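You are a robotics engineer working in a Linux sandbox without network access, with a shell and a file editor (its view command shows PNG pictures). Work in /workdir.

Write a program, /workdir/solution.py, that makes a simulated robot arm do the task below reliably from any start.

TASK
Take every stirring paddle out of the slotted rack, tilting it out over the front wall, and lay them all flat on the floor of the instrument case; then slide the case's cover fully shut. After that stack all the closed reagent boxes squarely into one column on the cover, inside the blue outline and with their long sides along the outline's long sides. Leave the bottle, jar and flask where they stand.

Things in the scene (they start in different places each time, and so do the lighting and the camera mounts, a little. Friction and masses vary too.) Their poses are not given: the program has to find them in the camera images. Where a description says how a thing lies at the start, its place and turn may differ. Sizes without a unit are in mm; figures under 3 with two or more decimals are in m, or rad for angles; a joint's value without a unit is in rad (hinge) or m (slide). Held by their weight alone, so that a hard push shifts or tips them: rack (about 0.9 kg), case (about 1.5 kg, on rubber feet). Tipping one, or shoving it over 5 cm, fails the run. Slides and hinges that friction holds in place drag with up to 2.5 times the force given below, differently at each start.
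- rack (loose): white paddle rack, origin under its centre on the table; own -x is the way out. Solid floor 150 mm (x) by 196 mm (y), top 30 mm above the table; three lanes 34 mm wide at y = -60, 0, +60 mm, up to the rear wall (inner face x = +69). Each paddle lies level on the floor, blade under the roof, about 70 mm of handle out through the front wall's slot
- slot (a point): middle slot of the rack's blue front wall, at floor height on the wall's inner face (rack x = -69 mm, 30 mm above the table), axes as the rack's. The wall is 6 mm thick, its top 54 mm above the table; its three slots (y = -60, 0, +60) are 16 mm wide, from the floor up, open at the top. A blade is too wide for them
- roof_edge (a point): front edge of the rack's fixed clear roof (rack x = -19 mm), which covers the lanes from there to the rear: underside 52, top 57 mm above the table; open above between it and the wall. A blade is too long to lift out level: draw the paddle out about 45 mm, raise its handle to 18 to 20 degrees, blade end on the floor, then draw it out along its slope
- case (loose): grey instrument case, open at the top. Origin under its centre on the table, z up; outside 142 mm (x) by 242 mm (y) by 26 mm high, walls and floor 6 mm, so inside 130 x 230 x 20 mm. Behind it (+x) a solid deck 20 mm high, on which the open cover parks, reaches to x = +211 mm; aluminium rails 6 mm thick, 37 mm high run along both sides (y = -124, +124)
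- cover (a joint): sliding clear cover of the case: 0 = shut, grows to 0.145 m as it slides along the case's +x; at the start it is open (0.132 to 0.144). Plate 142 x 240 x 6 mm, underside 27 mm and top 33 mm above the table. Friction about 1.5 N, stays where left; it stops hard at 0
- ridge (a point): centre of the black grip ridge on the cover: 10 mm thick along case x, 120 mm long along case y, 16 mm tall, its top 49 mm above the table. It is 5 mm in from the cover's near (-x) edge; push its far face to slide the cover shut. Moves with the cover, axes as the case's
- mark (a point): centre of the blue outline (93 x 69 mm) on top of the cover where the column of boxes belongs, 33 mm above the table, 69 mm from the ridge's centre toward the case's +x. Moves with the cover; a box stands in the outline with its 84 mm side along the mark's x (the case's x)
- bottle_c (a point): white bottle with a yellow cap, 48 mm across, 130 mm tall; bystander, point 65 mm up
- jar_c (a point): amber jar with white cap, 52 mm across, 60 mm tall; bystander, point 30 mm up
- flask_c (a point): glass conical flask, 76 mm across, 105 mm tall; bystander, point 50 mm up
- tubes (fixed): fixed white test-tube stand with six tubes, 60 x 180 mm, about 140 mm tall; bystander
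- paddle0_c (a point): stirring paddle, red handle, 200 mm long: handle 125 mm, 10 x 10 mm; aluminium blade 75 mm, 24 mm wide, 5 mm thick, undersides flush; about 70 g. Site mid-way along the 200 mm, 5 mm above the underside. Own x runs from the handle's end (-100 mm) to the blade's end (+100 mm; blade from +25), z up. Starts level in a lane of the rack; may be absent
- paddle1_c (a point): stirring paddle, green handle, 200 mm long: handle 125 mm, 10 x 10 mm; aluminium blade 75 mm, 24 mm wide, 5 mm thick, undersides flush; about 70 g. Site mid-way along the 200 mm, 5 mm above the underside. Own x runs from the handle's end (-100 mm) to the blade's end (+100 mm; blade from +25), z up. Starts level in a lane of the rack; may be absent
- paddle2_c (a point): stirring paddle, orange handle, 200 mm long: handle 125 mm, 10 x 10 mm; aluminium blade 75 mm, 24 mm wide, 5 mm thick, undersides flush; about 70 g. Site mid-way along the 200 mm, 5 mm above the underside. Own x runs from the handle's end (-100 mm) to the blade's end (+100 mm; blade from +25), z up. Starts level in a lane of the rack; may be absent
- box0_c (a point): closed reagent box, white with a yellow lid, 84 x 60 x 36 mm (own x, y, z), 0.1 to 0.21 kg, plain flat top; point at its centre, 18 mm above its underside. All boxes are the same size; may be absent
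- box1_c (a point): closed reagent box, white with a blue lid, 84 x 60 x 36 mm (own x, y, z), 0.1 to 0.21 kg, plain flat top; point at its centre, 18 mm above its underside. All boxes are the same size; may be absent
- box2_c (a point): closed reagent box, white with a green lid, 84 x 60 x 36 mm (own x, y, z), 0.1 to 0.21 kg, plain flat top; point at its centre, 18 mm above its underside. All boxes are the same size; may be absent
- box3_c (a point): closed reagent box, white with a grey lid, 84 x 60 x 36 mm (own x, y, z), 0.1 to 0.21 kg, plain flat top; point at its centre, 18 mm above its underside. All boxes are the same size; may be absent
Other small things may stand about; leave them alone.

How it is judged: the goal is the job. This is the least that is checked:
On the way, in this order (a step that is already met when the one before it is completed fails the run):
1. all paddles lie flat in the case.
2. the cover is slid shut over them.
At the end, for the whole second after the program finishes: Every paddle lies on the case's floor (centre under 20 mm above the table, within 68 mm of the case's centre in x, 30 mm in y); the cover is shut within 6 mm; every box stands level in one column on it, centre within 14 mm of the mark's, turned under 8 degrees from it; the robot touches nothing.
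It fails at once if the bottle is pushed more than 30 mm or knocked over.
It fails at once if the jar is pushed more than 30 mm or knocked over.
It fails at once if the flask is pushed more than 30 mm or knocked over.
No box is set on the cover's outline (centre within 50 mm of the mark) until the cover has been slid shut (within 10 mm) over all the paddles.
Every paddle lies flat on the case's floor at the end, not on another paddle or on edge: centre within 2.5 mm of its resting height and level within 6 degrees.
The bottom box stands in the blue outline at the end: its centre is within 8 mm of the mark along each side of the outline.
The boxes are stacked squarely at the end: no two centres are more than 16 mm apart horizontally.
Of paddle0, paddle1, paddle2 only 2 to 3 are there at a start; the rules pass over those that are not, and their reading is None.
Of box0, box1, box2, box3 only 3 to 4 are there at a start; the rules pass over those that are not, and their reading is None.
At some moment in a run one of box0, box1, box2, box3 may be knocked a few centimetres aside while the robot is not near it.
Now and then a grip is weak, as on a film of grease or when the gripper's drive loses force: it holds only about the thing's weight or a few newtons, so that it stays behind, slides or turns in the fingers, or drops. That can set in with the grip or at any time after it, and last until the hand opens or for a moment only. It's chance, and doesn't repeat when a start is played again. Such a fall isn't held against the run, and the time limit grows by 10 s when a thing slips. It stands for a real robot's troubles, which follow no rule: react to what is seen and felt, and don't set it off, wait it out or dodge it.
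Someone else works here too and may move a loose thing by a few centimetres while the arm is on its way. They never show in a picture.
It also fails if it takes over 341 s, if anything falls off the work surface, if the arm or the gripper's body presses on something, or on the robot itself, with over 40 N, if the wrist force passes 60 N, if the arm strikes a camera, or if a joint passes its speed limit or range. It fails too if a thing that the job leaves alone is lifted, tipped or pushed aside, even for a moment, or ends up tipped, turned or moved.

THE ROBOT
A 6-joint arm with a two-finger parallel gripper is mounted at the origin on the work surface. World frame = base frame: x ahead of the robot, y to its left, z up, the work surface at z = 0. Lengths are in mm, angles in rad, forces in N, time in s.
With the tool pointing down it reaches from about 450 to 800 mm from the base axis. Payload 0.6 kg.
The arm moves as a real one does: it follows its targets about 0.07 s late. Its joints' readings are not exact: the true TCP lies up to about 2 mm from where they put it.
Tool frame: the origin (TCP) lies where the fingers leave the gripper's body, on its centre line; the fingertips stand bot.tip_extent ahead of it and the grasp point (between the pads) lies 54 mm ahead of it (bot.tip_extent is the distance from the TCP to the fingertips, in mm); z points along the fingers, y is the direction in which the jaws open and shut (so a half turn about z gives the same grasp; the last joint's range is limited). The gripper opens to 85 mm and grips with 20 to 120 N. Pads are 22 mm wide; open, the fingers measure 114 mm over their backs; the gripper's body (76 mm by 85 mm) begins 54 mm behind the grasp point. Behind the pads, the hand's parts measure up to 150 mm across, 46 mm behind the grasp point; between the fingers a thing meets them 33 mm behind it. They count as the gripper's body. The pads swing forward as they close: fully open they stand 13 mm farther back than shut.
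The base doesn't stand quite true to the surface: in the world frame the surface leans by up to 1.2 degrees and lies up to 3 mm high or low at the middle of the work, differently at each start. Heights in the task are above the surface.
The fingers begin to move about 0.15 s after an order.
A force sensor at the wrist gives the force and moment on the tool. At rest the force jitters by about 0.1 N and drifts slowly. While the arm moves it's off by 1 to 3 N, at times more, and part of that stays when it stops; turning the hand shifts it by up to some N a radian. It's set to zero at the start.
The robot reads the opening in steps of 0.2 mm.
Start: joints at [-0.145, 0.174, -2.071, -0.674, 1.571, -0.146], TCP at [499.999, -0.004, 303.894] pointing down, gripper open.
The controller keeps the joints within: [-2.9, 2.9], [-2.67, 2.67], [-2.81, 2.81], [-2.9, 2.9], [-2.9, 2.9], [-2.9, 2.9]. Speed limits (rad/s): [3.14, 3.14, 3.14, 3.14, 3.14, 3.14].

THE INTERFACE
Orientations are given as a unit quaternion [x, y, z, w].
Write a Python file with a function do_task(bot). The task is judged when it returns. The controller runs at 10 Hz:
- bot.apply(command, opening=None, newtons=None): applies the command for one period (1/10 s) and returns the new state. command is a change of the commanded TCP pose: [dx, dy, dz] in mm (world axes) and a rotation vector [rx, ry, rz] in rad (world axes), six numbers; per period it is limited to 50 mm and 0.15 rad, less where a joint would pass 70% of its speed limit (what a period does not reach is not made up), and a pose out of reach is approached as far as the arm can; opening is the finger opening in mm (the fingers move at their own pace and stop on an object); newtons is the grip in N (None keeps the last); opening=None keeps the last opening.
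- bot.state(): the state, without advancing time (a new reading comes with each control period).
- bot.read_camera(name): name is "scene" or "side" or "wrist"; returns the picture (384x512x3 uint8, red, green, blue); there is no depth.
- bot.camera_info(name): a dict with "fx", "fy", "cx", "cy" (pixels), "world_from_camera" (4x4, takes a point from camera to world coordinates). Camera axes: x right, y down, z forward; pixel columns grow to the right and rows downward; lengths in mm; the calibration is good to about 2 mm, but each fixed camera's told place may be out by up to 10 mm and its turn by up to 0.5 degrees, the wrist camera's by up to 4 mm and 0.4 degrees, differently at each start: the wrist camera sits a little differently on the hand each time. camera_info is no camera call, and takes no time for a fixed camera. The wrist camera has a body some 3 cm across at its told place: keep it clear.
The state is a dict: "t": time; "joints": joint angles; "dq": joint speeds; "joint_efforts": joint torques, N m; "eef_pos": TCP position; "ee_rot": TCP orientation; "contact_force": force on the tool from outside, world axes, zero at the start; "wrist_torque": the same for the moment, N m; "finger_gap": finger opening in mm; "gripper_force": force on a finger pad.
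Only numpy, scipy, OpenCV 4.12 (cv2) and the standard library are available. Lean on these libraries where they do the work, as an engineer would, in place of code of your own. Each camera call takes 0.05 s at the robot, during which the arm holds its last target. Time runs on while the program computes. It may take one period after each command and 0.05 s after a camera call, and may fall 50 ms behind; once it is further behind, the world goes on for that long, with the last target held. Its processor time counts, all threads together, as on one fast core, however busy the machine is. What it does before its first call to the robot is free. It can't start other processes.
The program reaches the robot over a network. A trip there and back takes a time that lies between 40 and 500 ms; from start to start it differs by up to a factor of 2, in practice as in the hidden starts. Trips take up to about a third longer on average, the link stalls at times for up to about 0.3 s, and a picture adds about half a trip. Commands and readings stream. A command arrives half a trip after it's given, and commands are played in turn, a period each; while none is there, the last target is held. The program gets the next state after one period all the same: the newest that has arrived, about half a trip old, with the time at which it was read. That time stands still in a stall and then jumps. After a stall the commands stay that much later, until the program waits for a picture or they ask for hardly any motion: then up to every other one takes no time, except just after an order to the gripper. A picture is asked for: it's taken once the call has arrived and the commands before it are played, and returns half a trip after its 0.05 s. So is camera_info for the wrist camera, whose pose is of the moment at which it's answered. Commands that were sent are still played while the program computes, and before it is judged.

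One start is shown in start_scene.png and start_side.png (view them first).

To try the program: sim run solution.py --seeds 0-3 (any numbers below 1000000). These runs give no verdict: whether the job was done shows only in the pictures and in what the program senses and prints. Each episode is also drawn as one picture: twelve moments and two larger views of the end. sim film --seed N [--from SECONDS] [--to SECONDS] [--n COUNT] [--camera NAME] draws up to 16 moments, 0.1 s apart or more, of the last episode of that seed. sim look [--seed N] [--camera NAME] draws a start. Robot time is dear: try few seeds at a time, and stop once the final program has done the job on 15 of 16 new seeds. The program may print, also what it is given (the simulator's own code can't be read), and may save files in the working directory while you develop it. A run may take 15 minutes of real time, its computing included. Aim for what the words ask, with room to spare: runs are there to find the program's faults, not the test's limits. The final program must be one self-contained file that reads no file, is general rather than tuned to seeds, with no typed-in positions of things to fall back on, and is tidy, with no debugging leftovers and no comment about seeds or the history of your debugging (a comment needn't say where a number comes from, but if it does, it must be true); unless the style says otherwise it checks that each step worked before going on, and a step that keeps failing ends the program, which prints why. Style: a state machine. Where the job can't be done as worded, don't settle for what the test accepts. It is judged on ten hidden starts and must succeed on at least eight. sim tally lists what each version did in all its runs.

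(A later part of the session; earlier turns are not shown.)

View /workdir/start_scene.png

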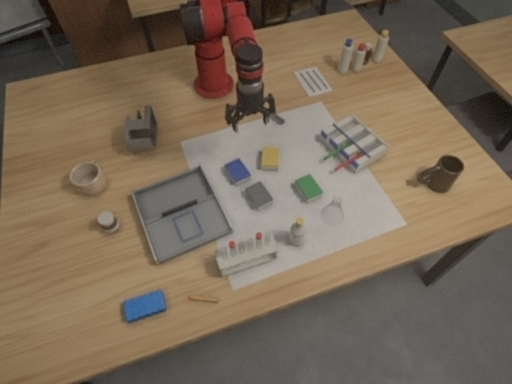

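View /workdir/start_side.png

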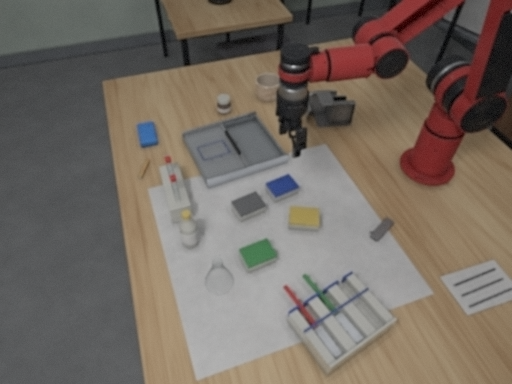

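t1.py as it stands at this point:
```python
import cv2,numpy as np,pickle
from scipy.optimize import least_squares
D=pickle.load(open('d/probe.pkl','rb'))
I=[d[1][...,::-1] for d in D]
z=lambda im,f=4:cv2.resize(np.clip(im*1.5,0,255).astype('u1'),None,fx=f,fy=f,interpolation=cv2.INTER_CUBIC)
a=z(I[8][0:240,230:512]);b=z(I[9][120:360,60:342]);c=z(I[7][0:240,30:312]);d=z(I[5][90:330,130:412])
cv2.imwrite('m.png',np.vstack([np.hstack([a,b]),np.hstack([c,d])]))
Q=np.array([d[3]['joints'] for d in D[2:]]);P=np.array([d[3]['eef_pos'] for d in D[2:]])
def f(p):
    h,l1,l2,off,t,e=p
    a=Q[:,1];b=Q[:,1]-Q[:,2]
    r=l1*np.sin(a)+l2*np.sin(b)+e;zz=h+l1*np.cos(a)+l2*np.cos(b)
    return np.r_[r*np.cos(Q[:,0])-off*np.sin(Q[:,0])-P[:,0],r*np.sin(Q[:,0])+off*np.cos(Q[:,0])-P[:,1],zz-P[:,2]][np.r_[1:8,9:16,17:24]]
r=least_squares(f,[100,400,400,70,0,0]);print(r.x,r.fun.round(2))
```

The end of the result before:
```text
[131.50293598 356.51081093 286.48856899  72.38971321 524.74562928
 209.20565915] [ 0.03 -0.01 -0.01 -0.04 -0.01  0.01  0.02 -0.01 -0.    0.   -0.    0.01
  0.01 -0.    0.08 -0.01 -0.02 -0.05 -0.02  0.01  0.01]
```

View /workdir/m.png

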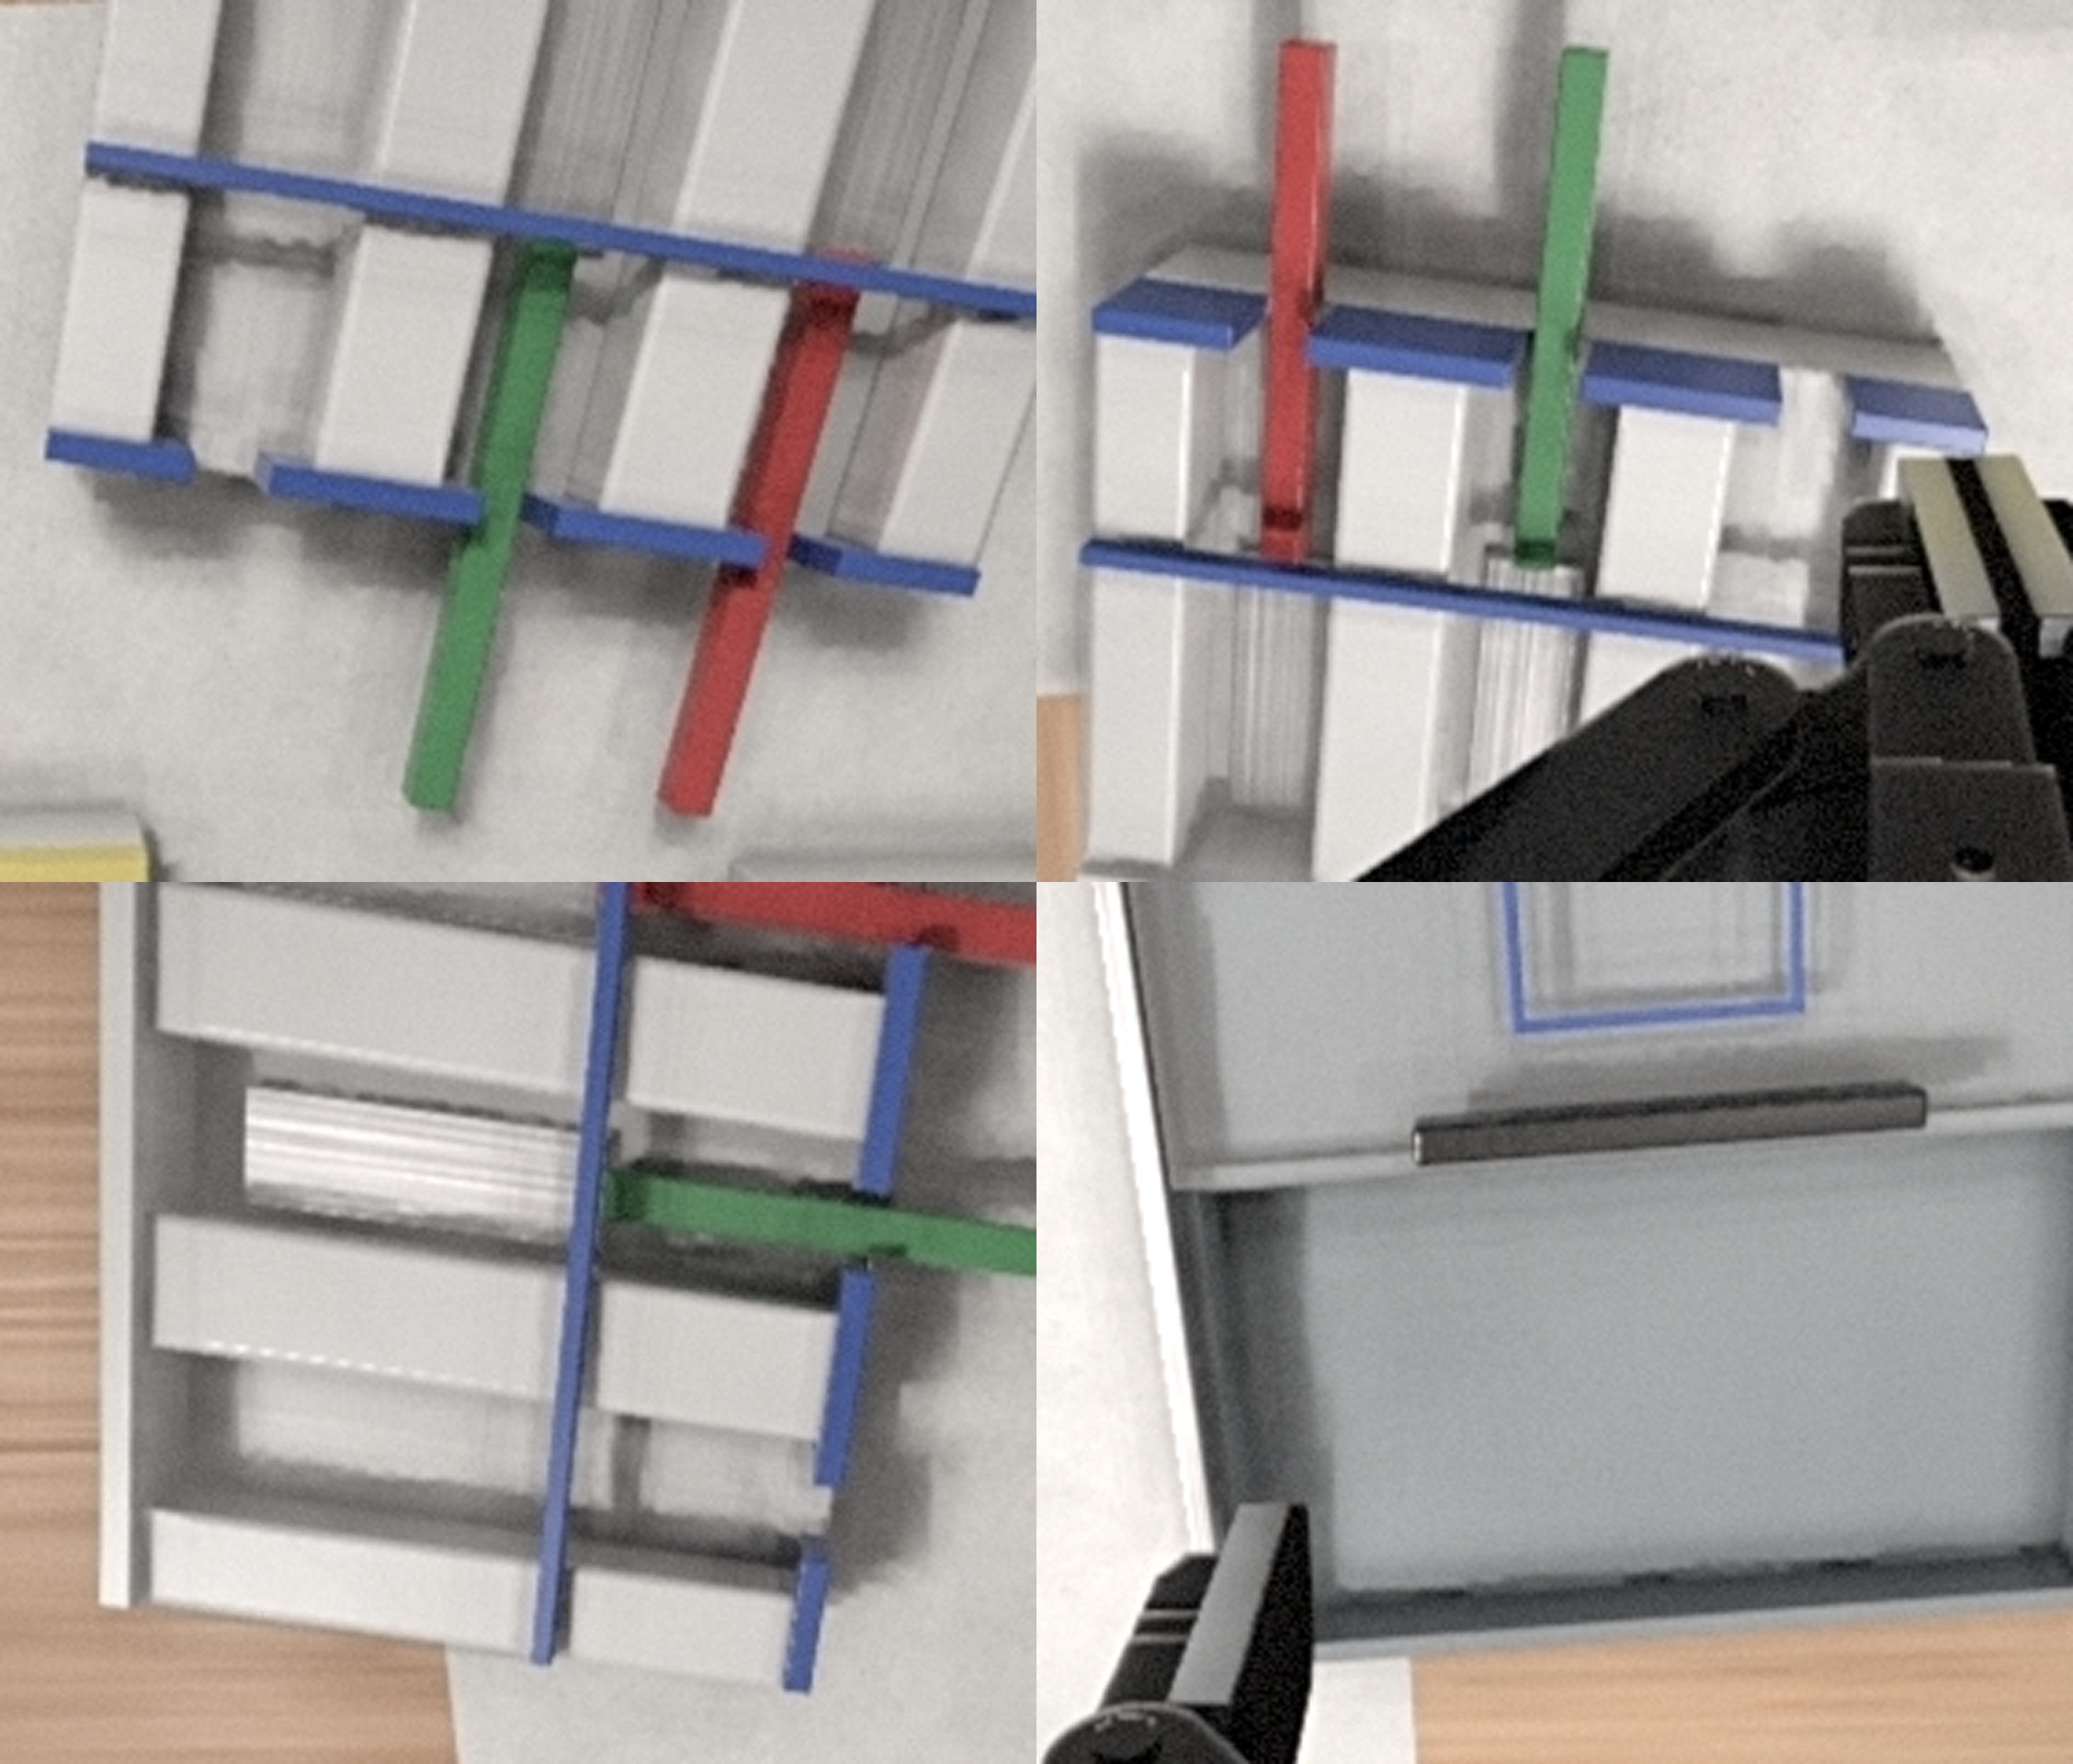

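```bash
cd /workdir; cat > p_vision.py <<'E'
# --------------------------------------------------------------------------- geometry

def pose(x=0.0, y=0.0, z=0.0, yaw=0.0, pitch=0.0, roll=0.0):
    """A 4x4 pose. A positive pitch lowers the own +x end."""
    T = np.eye(4)
    T[:3, :3] = Rotation.from_euler("ZYX", [yaw, pitch, roll]).as_matrix()
    T[:3, 3] = x, y, z
    return T


def coords(T):
    """The arguments of pose() that give T."""
    return np.r_[T[:3, 3], Rotation.from_matrix(T[:3, :3]).as_euler("ZYX")]


def apply(T, points):
    return np.asarray(points, float) @ T[:3, :3].T + T[:3, 3]


def wrap(angle, period=2 * np.pi):
    return (angle + period / 2) % period - period / 2


# --------------------------------------------------------------------------- models

class Block:
    """A cuboid of a thing, and the image feature in which its silhouette shows."""

    def __init__(self, feature, xs, ys, zs):
        self.feature = feature
        self.lo, self.hi = np.sort(np.array([xs, ys, zs], float), axis=1).T

    def silhouette(self, eye):
        """Points along the silhouette as seen from eye, and the edge's direction at each."""
        points, directions = [], []
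        for along, (a, b) in enumerate([(1, 2), (0, 2), (0, 1)]):
            length = self.hi[along] - self.lo[along]
            if length < 5:
                continue
            count = int(np.clip(length / 4, 3, 30))
            for high_a, high_b in itertools.product((False, True), repeat=2):
                sees_a = eye[a] > self.hi[a] if high_a else eye[a] < self.lo[a]
                sees_b = eye[b] > self.hi[b] if high_b else eye[b] < self.lo[b]
                if sees_a != sees_b:
                    edge = np.empty((count, 3))
                    edge[:, along] = np.linspace(self.lo[along] + 2, self.hi[along] - 2, count)
                    edge[:, a] = self.hi[a] if high_a else self.lo[a]
                    edge[:, b] = self.hi[b] if high_b else self.lo[b]
                    points.append(edge)
                    directions.append(np.tile(np.eye(3)[along], (count, 1)))
        return np.vstack(points), np.vstack(directions)


def frame(feature, half_x, half_y, width, z):
    """Four flat strips that make a rectangular outline of the given outer size."""
    return [block for s in (-1, 1) for block in (
        Block(feature, (s * half_x, s * (half_x - width)), (width - half_y, half_y - width), (z, z)),
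        Block(feature, (width - half_x, half_x - width), (s * half_y, s * (half_y - width)), (z, z)))]


RACK = [Block("blue", (-19, -15), (-98, 98), (52, 58))] + [
    Block("blue", (-75, -69), ys, (30, 54)) for ys in ((-98, -68), (-52, -8), (8, 52), (68, 98))]
OUTLINE = frame("blue", 46.5, 34.5, 3, 33)
RIDGE = [Block("dark", (-74, -64), (-60, 60), (33, 49))]
RAILS = [Block("colour", (-74, 68), (s * 121, s * 127), (37, 37)) for s in (-1, 1)]
LID = [Block("colour", (-42, 42), (-30, 30), (31, 36))]
LID_RIM = frame("edge", 43.5, 31.5, 3, 36)
HANDLES = {name: [Block(feature, (-100, 25), (-5, 5), (0, 10))]
           for name, feature in (("red", "warm"), ("orange", "warm"), ("green", "green"))}


# --------------------------------------------------------------------------- vision

class Calibration:
    """The wrist camera's lens and mount, and the work surface's pose in the base frame."""

    def __init__(self, info, tool):
        self.focal = np.array([info["fx"], info["fy"]])
        self.centre = np.array([info["cx"], info["cy"]])
        self.mount = inv(tool) @ np.array(info["world_from_camera"])
        self.table = np.eye(4)

    def corrected(self, d):
        """A copy changed by d: the mount's shift and turn, the table's height and lean, the zoom."""
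        new = copy.copy(self)
        new.mount = pose(*d[:3]) @ self.mount @ pose(0, 0, 0, *d[3:6])
        new.table = self.table @ pose(MID_REACH, 0, d[6], 0, *d[7:9]) @ pose(-MID_REACH)
        new.focal = self.focal * (1 + d[9])
        return new

    def camera(self, view):
        """The camera's pose in the table frame."""
        return inv(self.table) @ view.tool @ self.mount

    def project(self, view, T, points):
        p = apply(inv(self.camera(view)) @ T, points)
        return p[:, :2] / np.maximum(p[:, 2:], 1.0) * self.focal + self.centre

    def homography(self, view, T):
        """Takes points of T's xy plane to pixels."""
        K = np.array([[self.focal[0], 0, self.centre[0]], [0, self.focal[1], self.centre[1]], [0, 0, 1]])
        return K @ (inv(self.camera(view)) @ T)[:3, [0, 1, 3]]

    def on_plane(self, view, pixel, z):
        """The point at height z that shows at a pixel."""
        p = np.linalg.solve(self.homography(view, pose(z=z)), [*pixel, 1.0])
        return p[:2] / p[2]


class View:
    """A wrist picture with the tool's pose at that moment."""

    def __init__(self, image, tool):
        self.tool = tool
        self.rgb = cv2.GaussianBlur(image.astype(np.float32), (0, 0), 0.6)
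        r, g, b = cv2.split(self.rgb)
        self.free = self._free_of_fingers(self.rgb.max(axis=2))
        dx, dy = (cv2.Sobel(self.rgb, -1, *order) / 8 for order in ((1, 0), (0, 1)))
        self.features = {"colour": self.rgb, "blue": b - (r + g) / 2, "warm": r - g, "green": g - r,
                         "dark": -(r + g + b) / 3,
                         "edge": np.minimum(np.sqrt((dx ** 2 + dy ** 2).sum(axis=2)), 14)}

    @staticmethod
    def _free_of_fingers(value):
        """False on the fingers: the black things that enter the picture from below."""
        black = (value < 38).astype(np.uint8)
        black[:235] = 0
        black = cv2.morphologyEx(black, cv2.MORPH_CLOSE, np.ones((15, 15), np.uint8))
        _, labels = cv2.connectedComponents(black)
        fingers = np.isin(labels, labels[-1][labels[-1] > 0])
        fingers = np.maximum.accumulate(fingers, axis=0)
        free = cv2.dilate(fingers.astype(np.uint8), np.ones((13, 25), np.uint8)) == 0
        free[:3] = free[-3:] = free[:, :3] = free[:, -3:] = False
        return free

    def shows(self, pixels):
        u, v = np.rint(pixels).astype(int).T
        return self.free[np.clip(v, 0, self.free.shape[0] - 1), np.clip(u, 0, self.free.shape[1] - 1)]

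    def sample(self, feature, pixels):
        """A feature's values at a 2-D array of pixel positions."""
        return cv2.remap(self.features[feature], pixels.astype(np.float32), None, cv2.INTER_LINEAR,
                         borderMode=cv2.BORDER_REPLICATE)


def search(cal, view, blocks, yaws, z=0.0, near=None, radius=0.0, count=1, pitch=0.0):
    """Correlates the blocks' top faces with the picture, rectified at their height, for each yaw.

    Looks within radius of near, or in the whole picture. Returns up to count distinct
    (score, coordinates) pairs, the best first.
    """
    cell, margin = 2.0, 9.0
    top = max(block.hi[2] for block in blocks)
    lo = np.min([block.lo[:2] for block in blocks], axis=0) - margin
    hi = np.max([block.hi[:2] for block in blocks], axis=0) + margin
    size = np.ceil((hi - lo) / cell).astype(int) + 1
    fine = np.zeros(size[::-1] * 4, np.float32)
    for block in blocks:
        (x0, y0), (x1, y1) = np.rint((np.array([block.lo[:2], block.hi[:2]]) - lo) / cell * 4 + 2).astype(int)
        fine[y0:y1, x0:x1] = 1
    template = cv2.GaussianBlur(cv2.resize(fine, tuple(size), interpolation=cv2.INTER_AREA), (0, 0), 0.8)

    if near is None:
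        near = cal.on_plane(view, (256, 160), z + top)
        radius = 0.8 * (cal.camera(view)[2, 3] - z - top)
    steps = int(radius / cell)
    image = view.features[blocks[0].feature]
    fill = float(np.median(image[::8, ::8]))
    image = cv2.GaussianBlur(np.where(view.free, image, np.float32(fill)), (0, 0), 0.8)
    # A faint chequer keeps the correlation low where the picture is featureless.
    floor = (np.indices(size[::-1] + 2 * steps).sum(axis=0) % 2).astype(np.float32) * 3
    to_plane = np.array([[cell, 0, lo[0] - steps * cell], [0, cell, lo[1] - steps * cell], [0, 0, 1]])
    found = []
    for yaw in yaws:
        T = pose(*near, z, yaw, pitch)
        flat = cv2.warpPerspective(image, cal.homography(view, T @ pose(z=top)) @ to_plane, tuple(size + 2 * steps),
                                   flags=cv2.INTER_LINEAR | cv2.WARP_INVERSE_MAP, borderValue=fill)
        scores = cv2.matchTemplate(flat + floor, template, cv2.TM_CCOEFF_NORMED)
        for _ in range(count):
            _, score, _, spot = cv2.minMaxLoc(scores)
            found.append((score, np.r_[apply(T, [*(np.array(spot) - steps) * cell, 0]), yaw, pitch, 0]))
            cv2.circle(scores, spot, 8, -1, -1)
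    best = []
    for score, at in sorted(found, key=lambda f: -f[0]):
        if len(best) < count and all(norm(at[:2] - other[:2]) > 20 for _, other in best):
            best.append((score, at))
    return best


class Edges:
    """The picture edges that lie within reach pixels of a model's silhouette."""

    def __init__(self, cal, view, blocks, at, reach):
        self.view = view
        T = pose(*at)
        eye = (inv(T) @ cal.camera(view))[:3, 3]
        offsets = np.arange(-reach - 1, reach + 1.25, 0.5)
        self.total = self.shown = 0
        rows = []
        for block in blocks:
            points, directions = block.silhouette(eye)
            pixels = cal.project(view, T, points)
            normals = (cal.project(view, T, points + directions) - pixels)[:, ::-1] * [1, -1]
            normals /= norm(normals, axis=1, keepdims=True) + 1e-9
            inward = cal.project(view, T, [(block.lo + block.hi) / 2]) - pixels
            normals[(normals * inward).sum(axis=1) < 0] *= -1
            profiles = view.sample(block.feature, pixels[:, None] + offsets[:, None] * normals[:, None])
            slopes = profiles[:, 2:] - profiles[:, :-2]
            if slopes.ndim == 3:
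                slopes = norm(slopes, axis=2)
            left, mid, right = slopes[:, :-2], slopes[:, 1:-1], slopes[:, 2:]
            peaks = np.where((mid > left) & (mid >= right), mid, 0)
            pick = np.argmax(peaks / (1 + (offsets[2:-2] / reach) ** 2), axis=1)
            left, mid, right = (a[np.arange(len(pick)), pick] for a in (left, peaks, right))
            shift = offsets[2:-2][pick] + 0.25 * (right - left) / np.maximum(2 * mid - left - right, 1e-3)
            shown = view.shows(pixels)
            self.total += len(points)
            self.shown += int(shown.sum())
            rows.append(np.c_[points, pixels + shift[:, None] * normals, normals][shown & (mid > 3.0)])
        self.points, self.pixels, self.normals = np.split(np.vstack(rows), [3, 5], axis=1)

    def misfit(self, cal, at):
        return ((cal.project(self.view, pose(*at), self.points) - self.pixels) * self.normals).sum(axis=1)


class Fit:
    """A model's coordinates, the share of its edges in view, and the share of those that match."""

    def __init__(self, cal, views, blocks, at):
        edges = [Edges(cal, view, blocks, at, 2) for view in views]
        shown = sum(e.shown for e in edges)
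        self.at = at
        self.pose = pose(*at)
        self.seen = shown / sum(e.total for e in edges)
        self.match = sum((abs(e.misfit(cal, at)) < 1.2).sum() for e in edges) / max(shown, 1)


ON_TABLE = (20, 20, 0, 0.3, 0, 0)


def refine(cal, views, blocks, at, spread=ON_TABLE, reaches=(5, 3, 2)):
    """Fits a model's edges to the views. spread is how far each coordinate may be out."""
    start, spread = np.array(at, float), np.array(spread, float)
    basis = np.diag(spread)[:, spread > 0]
    x = np.zeros(basis.shape[1])
    for reach in reaches:
        edges = [Edges(cal, view, blocks, start + basis @ x, reach) for view in views]
        x = least_squares(lambda p: np.concatenate([e.misfit(cal, start + basis @ p) for e in edges] + [p]),
                          x, loss="cauchy", f_scale=reach / 3, max_nfev=8).x
    return Fit(cal, views, blocks, start + basis @ x)


def calibrate(cal, sightings):
    """Bundle adjustment over (views, blocks, coordinates) triples: refines mount, lens and table."""
    spread = np.array([3, 3, 0.05, 0.005, 0.005, 0.005, 5, 0.02, 0.02, 0.004])

    def unpack(p):
        moves = p[10:].reshape(-1, 3)
        return cal.corrected(p[:10] * spread), [
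            at + [dx, dy, 0, turn / 100, 0, 0] for (_, _, at), (dx, dy, turn) in zip(sightings, moves)]

    def misfit(p, edges):
        new, ats = unpack(p)
        return np.concatenate([e.misfit(new, ats[i]) for i, e in edges] + [2 * p[:10]])

    x = np.zeros(10 + 3 * len(sightings))
    for reach in (0, 3, 2):
        new, ats = unpack(x)
        edges = []
        for i, (views, blocks, _) in enumerate(sightings):
            for view in views:
                # At first the views disagree, so each one's edges are found by a fit of its own.
                at = ats[i] if reach else refine(cal, [view], blocks, ats[i], (20, 20, 8, 0.3, 0, 0), (12, 6, 3)).at
                edges.append((i, Edges(new, view, blocks, at, reach or 2)))
        x = least_squares(misfit, x, args=(edges,), loss="cauchy" if reach else "soft_l1",
                          f_scale=0.7, max_nfev=12, x_scale="jac").x
    return unpack(x)
E
cat > p_head.py <<'E'
import copy
import itertools

import cv2
import numpy as np
from numpy.linalg import inv, norm
from scipy.optimize import least_squares
from scipy.spatial.transform import Rotation

MID_REACH = 600.0

E
cat > t2.py <<'E'
exec(open('p_head.py').read()+open('p_vision.py').read())
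import pickle,time
np.set_printoptions(precision=3,suppress=True,linewidth=160)
def tool(s):
    T=np.eye(4);T[:3,:3]=Rotation.from_quat(s['ee_rot']).as_matrix();T[:3,3]=s['eef_pos'];return T
D=pickle.load(open('d/probe.pkl','rb'))[2:]
V=[View(d[1],tool(d[3])) for d in D]; cal=Calibration(D[1][2],V[1].tool)
for i,v in enumerate(V):
    t=time.time()
    r=search(cal,v,RACK,np.radians(np.arange(0,360,4)));o=search(cal,v,OUTLINE,np.radians(np.arange(-90,90,4)));b=search(cal,v,LID_RIM,np.radians(np.arange(-90,90,4)),count=5)
    print(i,time.time()-t,'rack',r,'\n  mark',o)
    for s,a in b:
        f=refine(cal,[v],LID,a,(20,20,5,.3,0,0));print('    box',round(s,2),f.at,round(f.seen,2),round(f.match,2))
    if i==4: rack=r[0][1]
    if i==2: mark=o[0][1]
t=time.time()
S=[(V[4:8],RACK,rack),(V[2:4],OUTLINE+RIDGE+RAILS,mark)]
c2,ats=calibrate(cal,S);print(time.time()-t,coords(inv(cal.mount)@c2.mount),c2.mount[:3,3]-cal.mount[:3,3],coords(c2.table),c2.focal/cal.focal,ats)
out=[]
for (vs,bl,_),at in zip(S,ats):
  for v in vs:
    im=cv2.resize(np.clip(v.rgb[...,::-1]*1.4*(.6+.4*v.free[...,None]),0,255).astype('u1'),None,fx=2,fy=2,interpolation=cv2.INTER_CUBIC)
    f=refine(c2,[v],bl,at,(20,20,8,.3,0,0));print(f.at-at,f.match,Fit(c2,[v],bl,at).match)
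    for b in bl:
        e=Edges(c2,v,[b],at,3);m=e.misfit(c2,at)
        for p in c2.project(v,pose(*at),e.points): cv2.circle(im,tuple(np.rint(p*2+.5).astype(int)),1,(0,255,255),-1)
    out.append(im)
cv2.imwrite('m.png',np.vstack([np.hstack(out[i:i+2]) for i in (0,2,4)]))
# per-edge residuals in mm
for (vs,bl,_),at in zip(S,ats):
  for b in bl:
    for v in vs:
      e=Edges(c2,v,[b],at,3);m=e.misfit(c2,at);o=[]
      key=np.where(np.isclose(e.points,b.lo),0,np.where(np.isclose(e.points,b.hi),1,2))
      for k in np.unique(key,axis=0):
        s=(key==k).all(1)
        if s.sum()>2:o.append('%s:%.1f'%(''.join('lh-'[j] for j in k),np.median(m[s])))
      print(b.lo,b.hi,*o)
E
python3 t2.py
```

View /workdir/m.png

```text
0 0.38138675689697266 rack [(0.2228974997997284, array([468.201, 147.134,   0.   ,   1.606,   0.   ,   0.   ]))] 
  mark [(0.25681060552597046, array([433.752, 182.046,   0.   ,  -1.501,   0.   ,   0.   ]))]
    box 0.7 [458.663  54.073   3.592   0.027   0.      0.   ] 1.0 1.0
    box 0.59 [447.108 183.923  -5.859   0.033   0.      0.   ] 1.0 0.99
    box 0.41 [471.813  32.036 -10.206   0.02    0.      0.   ] 1.0 0.59
    box 0.35 [ 310.822 -100.435   -0.987   -1.523    0.       0.   ] 0.99 0.35
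    box 0.35 [ 245.869 -106.552   -1.807   -1.525    0.       0.   ] 0.44 0.71
1 0.48253297805786133 rack [(0.3971945345401764, array([554.538, 222.596,   0.   ,   4.538,   0.   ,   0.   ]))] 
  mark [(0.46728700399398804, array([ 605.039, -265.809,    0.   ,    0.035,    0.   ,    0.   ]))]
    box 0.66 [458.596  54.538   3.227   0.027   0.      0.   ] 1.0 1.0
    box 0.56 [447.429 182.805  -5.502   0.039   0.      0.   ] 1.0 1.0
    box 0.52 [662.76   61.028   0.559  -0.257   0.      0.   ] 0.62 0.98
    box 0.48 [ 323.8   -138.996   20.172   -1.521    0.       0.   ] 1.0 0.5
    box 0.42 [474.064  31.813  -8.582   0.023   0.      0.   ] 1.0 0.64
2 0.46948766708374023 rack [(0.3512895107269287, array([ 539.551, -165.351,    0.   ,    1.676,    0.   ,    0.   ]))] 
  mark [(0.8834338188171387, array([ 603.243, -265.008,    0.   ,    0.105,    0.   ,    0.   ]))]
    box 0.49 [ 604.03  -263.389   14.838    0.075    0.       0.   ] 1.0 1.0
    box 0.43 [453.083  62.465  -1.744   0.039   0.      0.   ] 0.72 1.0
    box 0.43 [ 319.903 -177.849   -0.596    0.036    0.       0.   ] 0.5 0.87
    box 0.39 [241.11   73.07   12.     -1.525   0.      0.   ] 0.46 0.78
    box 0.38 [ 617.619 -455.088    2.335   -1.57     0.       0.   ] 1.0 0.63
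3 0.3521280288696289 rack [(0.36195433139801025, array([ 589.826, -161.331,    0.   ,    1.676,    0.   ,    0.   ]))] 
  mark [(0.9136950969696045, array([ 605.004, -265.161,    0.   ,    0.035,    0.   ,    0.   ]))]
    box 0.5 [ 604.36  -263.908   10.858    0.074    0.       0.   ] 1.0 1.0
    box 0.38 [475.424  14.818  -1.553   0.054   0.      0.   ] 0.44 0.68
    box 0.36 [ 372.842 -251.253   12.292   -1.505    0.       0.   ] 0.94 0.74
    box 0.31 [ 568.813 -344.151    4.679   -1.487    0.       0.   ] 1.0 0.59
    box 0.31 [ 607.622 -111.746    1.182    0.073    0.       0.   ] 1.0 0.38
4 0.44736456871032715 rack [(0.7805334329605103, array([580.48 , 364.415,   0.   ,   1.396,   0.   ,   0.   ]))] 
  mark [(0.3975742757320404, array([514.339, 332.211,   0.   ,  -0.105,   0.   ,   0.   ]))]
    box 0.61 [449.119 175.391  -3.602   0.045   0.      0.   ] 1.0 1.0
    box 0.5 [460.845  57.859   7.179   0.029   0.      0.   ] 1.0 0.96
    box 0.43 [662.428  67.146  14.797  -0.248   0.      0.   ] 0.6 1.0
    box 0.4 [449.075 430.7     0.034   1.426   0.      0.   ] 1.0 0.47
    box 0.36 [403.942 417.123  10.55    0.026   0.      0.   ] 0.92 0.64
5 0.32390332221984863 rack [(0.7292546629905701, array([578.999, 363.446,   0.   ,   1.396,   0.   ,   0.   ]))] 
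  mark [(0.46137186884880066, array([513.117, 329.189,   0.   ,  -0.175,   0.   ,   0.   ]))]
    box 0.46 [449.249 173.496  -2.788   0.044   0.      0.   ] 0.88 0.96
    box 0.4 [443.426 435.785 -12.846   1.437   0.      0.   ] 1.0 0.44
    box 0.38 [508.469 423.195  -1.652   1.424   0.      0.   ] 1.0 0.78
    box 0.32 [464.927 116.729   7.407   0.056   0.      0.   ] 0.73 0.72
    box 0.32 [504.129 392.858  -1.375   1.428   0.      0.   ] 1.0 0.77
6 0.31890034675598145 rack [(0.7764689922332764, array([582.996, 360.451,   0.   ,   1.396,   0.   ,   0.   ]))] 
  mark [(0.43086472153663635, array([525.145, 325.021,   0.   ,  -0.175,   0.   ,   0.   ]))]
    box 0.36 [681.893 151.17    0.175  -1.548   0.      0.   ] 0.51 0.68
    box 0.35 [677.637 224.9    -1.235   0.007   0.      0.   ] 0.69 0.65
    box 0.35 [456.028 176.811   6.345   0.04    0.      0.   ] 0.65 1.0
    box 0.34 [593.855 244.183  -7.363   1.438   0.      0.   ] 1.0 0.71
    box 0.34 [542.615 325.213  -3.907  -0.143   0.      0.   ] 1.0 0.83
7 0.3164830207824707 rack [(0.6465868949890137, array([578.524, 367.384,   0.   ,   1.466,   0.   ,   0.   ]))] 
  mark [(0.46493297815322876, array([638.57 , 328.69 ,   0.   ,  -0.175,   0.   ,   0.   ]))]
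    box 0.66 [454.064 180.106   1.672   0.035   0.      0.   ] 1.0 1.0
    box 0.41 [694.588 167.962  -1.412   0.018   0.      0.   ] 0.69 0.89
    box 0.39 [670.117 402.002 -12.976   1.422   0.      0.   ] 1.0 0.73
    box 0.35 [673.239 426.335 -11.142   1.421   0.      0.   ] 0.85 0.74
    box 0.33 [591.796 264.114  -1.383   1.444   0.      0.   ] 1.0 0.71
0.26921963691711426 [-2.444 -1.519 -0.444  0.     0.006  0.004] [ 1.581 -2.445  0.   ] [0.014 0.    7.852 0.    0.007 0.011] [0.999 0.999] [array([580.317, 364.764,   0.   ,   1.426,   0.   ,   0.   ]), array([ 607.412, -264.31 ,    0.   ,    0.072,    0.   ,    0.   ])]
[ 0.091 -0.003  0.139  0.001  0.     0.   ] 0.9619047619047619 0.9666666666666667
[ 0.121 -0.084  0.974  0.     0.     0.   ] 0.8819875776397516 0.8819875776397516
[-0.016 -0.013  0.029 -0.     0.     0.   ] 0.7450980392156863 0.7549019607843137
[ 0.041  0.275 -0.704  0.001  0.     0.   ] 0.8756756756756757 0.8918918918918919
[-0.285  0.045  0.12  -0.     0.     0.   ] 0.8386167146974063 0.8703170028818443
[ 0.105 -0.028 -0.095  0.001  0.     0.   ] 0.9515151515151515 0.9545454545454546
[-19. -98.  52.] [-15.  98.  58.] ll-:-0.5 lh-:-0.3 l-l:0.3 h-h:0.3
[-19. -98.  52.] [-15.  98.  58.] lh-:-0.8 l-l:-0.4 h-h:0.1
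[-19. -98.  52.] [-15.  98.  58.] l-l:-0.3 hh-:0.0 h-h:-0.1
[-19. -98.  52.] [-15.  98.  58.] ll-:-1.4 l-l:-1.1 h-h:-0.4
[-75. -98.  30.] [-69. -68.  54.] ll-:-0.1 l-l:-0.2 hh-:-0.4 h-h:-0.0 -lh:-0.0 -hl:-0.2
[-75. -98.  30.] [-69. -68.  54.]
[-75. -98.  30.] [-69. -68.  54.] lh-:-0.4 l-h:-0.2 hl-:-1.4 h-l:-2.1 -lh:-0.4 -hl:-2.3
[-75. -98.  30.] [-69. -68.  54.] ll-:-0.9 l-l:-0.5 hh-:-0.4 h-h:-0.3 -lh:-0.4 -hl:0.3
[-75. -52.  30.] [-69.  -8.  54.] ll-:-0.1 lh-:-0.3 l-l:0.1 h-h:0.1 -lh:0.9 -hh:0.6
[-75. -52.  30.] [-69.  -8.  54.] lh-:-0.4 l-h:0.0 hl-:-0.1 h-l:-1.1 -lh:0.6 -hl:0.4
[-75. -52.  30.] [-69.  -8.  54.] lh-:-0.2 l-h:0.2 hl-:-0.5 h-l:-2.5 -lh:-0.2 -hl:-0.3
[-75. -52.  30.] [-69.  -8.  54.] ll-:0.5 l-l:-0.1 hh-:0.0 h-h:-0.1 -lh:0.0 -hl:1.0
[-75.   8.  30.] [-69.  52.  54.] lh-:-0.0 l-l:0.1 hl-:-0.3 h-h:0.1 -ll:-0.5 -hh:-0.4
[-75.   8.  30.] [-69.  52.  54.] ll-:-1.2 l-h:-0.0 hh-:-0.6 h-l:-1.1 -ll:-0.8 -hh:-0.1
[-75.   8.  30.] [-69.  52.  54.] lh-:-1.0 l-h:0.0 hl-:-0.8 h-l:-2.5 -lh:-0.3
[-75.   8.  30.] [-69.  52.  54.] ll-:-0.1 lh-:-0.5 l-l:0.0 h-h:-0.2 -lh:0.1 -hh:-0.3
[-75.  68.  30.] [-69.  98.  54.] lh-:-0.0 l-l:0.0 hl-:-0.4 h-h:0.1 -hh:-0.4
[-75.  68.  30.] [-69.  98.  54.] ll-:-0.5 l-h:-0.4 hh-:-0.6 h-l:-1.1 -hh:-0.6
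[-75.  68.  30.] [-69.  98.  54.] lh-:-0.2 l-h:-0.2 hl-:-1.7 h-l:-2.5 -lh:-0.4 -hl:-0.3
[-75.  68.  30.] [-69.  98.  54.] lh-:-0.7 l-l:0.1 hl-:-1.0 h-h:-0.1 -ll:-0.2
[-46.5 -31.5  33. ] [-43.5  31.5  33. ] l-l:1.0 h-l:1.1
[-46.5 -31.5  33. ] [-43.5  31.5  33. ] l-l:0.7 h-l:0.7
[-43.5 -34.5  33. ] [ 43.5 -31.5  33. ] -ll:1.2 -hl:0.8
[-43.5 -34.5  33. ] [ 43.5 -31.5  33. ] -ll:1.0 -hl:0.4
[ 43.5 -31.5  33. ] [46.5 31.5 33. ] l-l:0.7 h-l:1.0
[ 43.5 -31.5  33. ] [46.5 31.5 33. ] l-l:0.3 h-l:0.7
[-43.5  31.5  33. ] [43.5 34.5 33. ] -ll:1.1 -hl:0.9
[-43.5  31.5  33. ] [43.5 34.5 33. ] -ll:0.8 -hl:0.5
[-74. -60.  33.] [-64.  60.  49.] l-h:-0.6 hl-:-0.6 hh-:-1.6 h-l:-0.6 -lh:-0.4 -hh:-0.6
[-74. -60.  33.] [-64.  60.  49.] l-h:-0.9 hl-:-1.1 hh-:-1.8 h-l:-0.6 -lh:-0.9 -hh:-2.5
[ -74. -127.   37.] [  68. -121.   37.] -ll:0.1 -hl:0.1
[ -74. -127.   37.] [  68. -121.   37.] -ll:0.1 -hl:0.1
[-74. 121.  37.] [ 68. 127.  37.] l-l:-0.5 h-l:-1.6 -ll:-0.1 -hl:0.0
[-74. 121.  37.] [ 68. 127.  37.] -ll:0.0 -hl:-0.0
```

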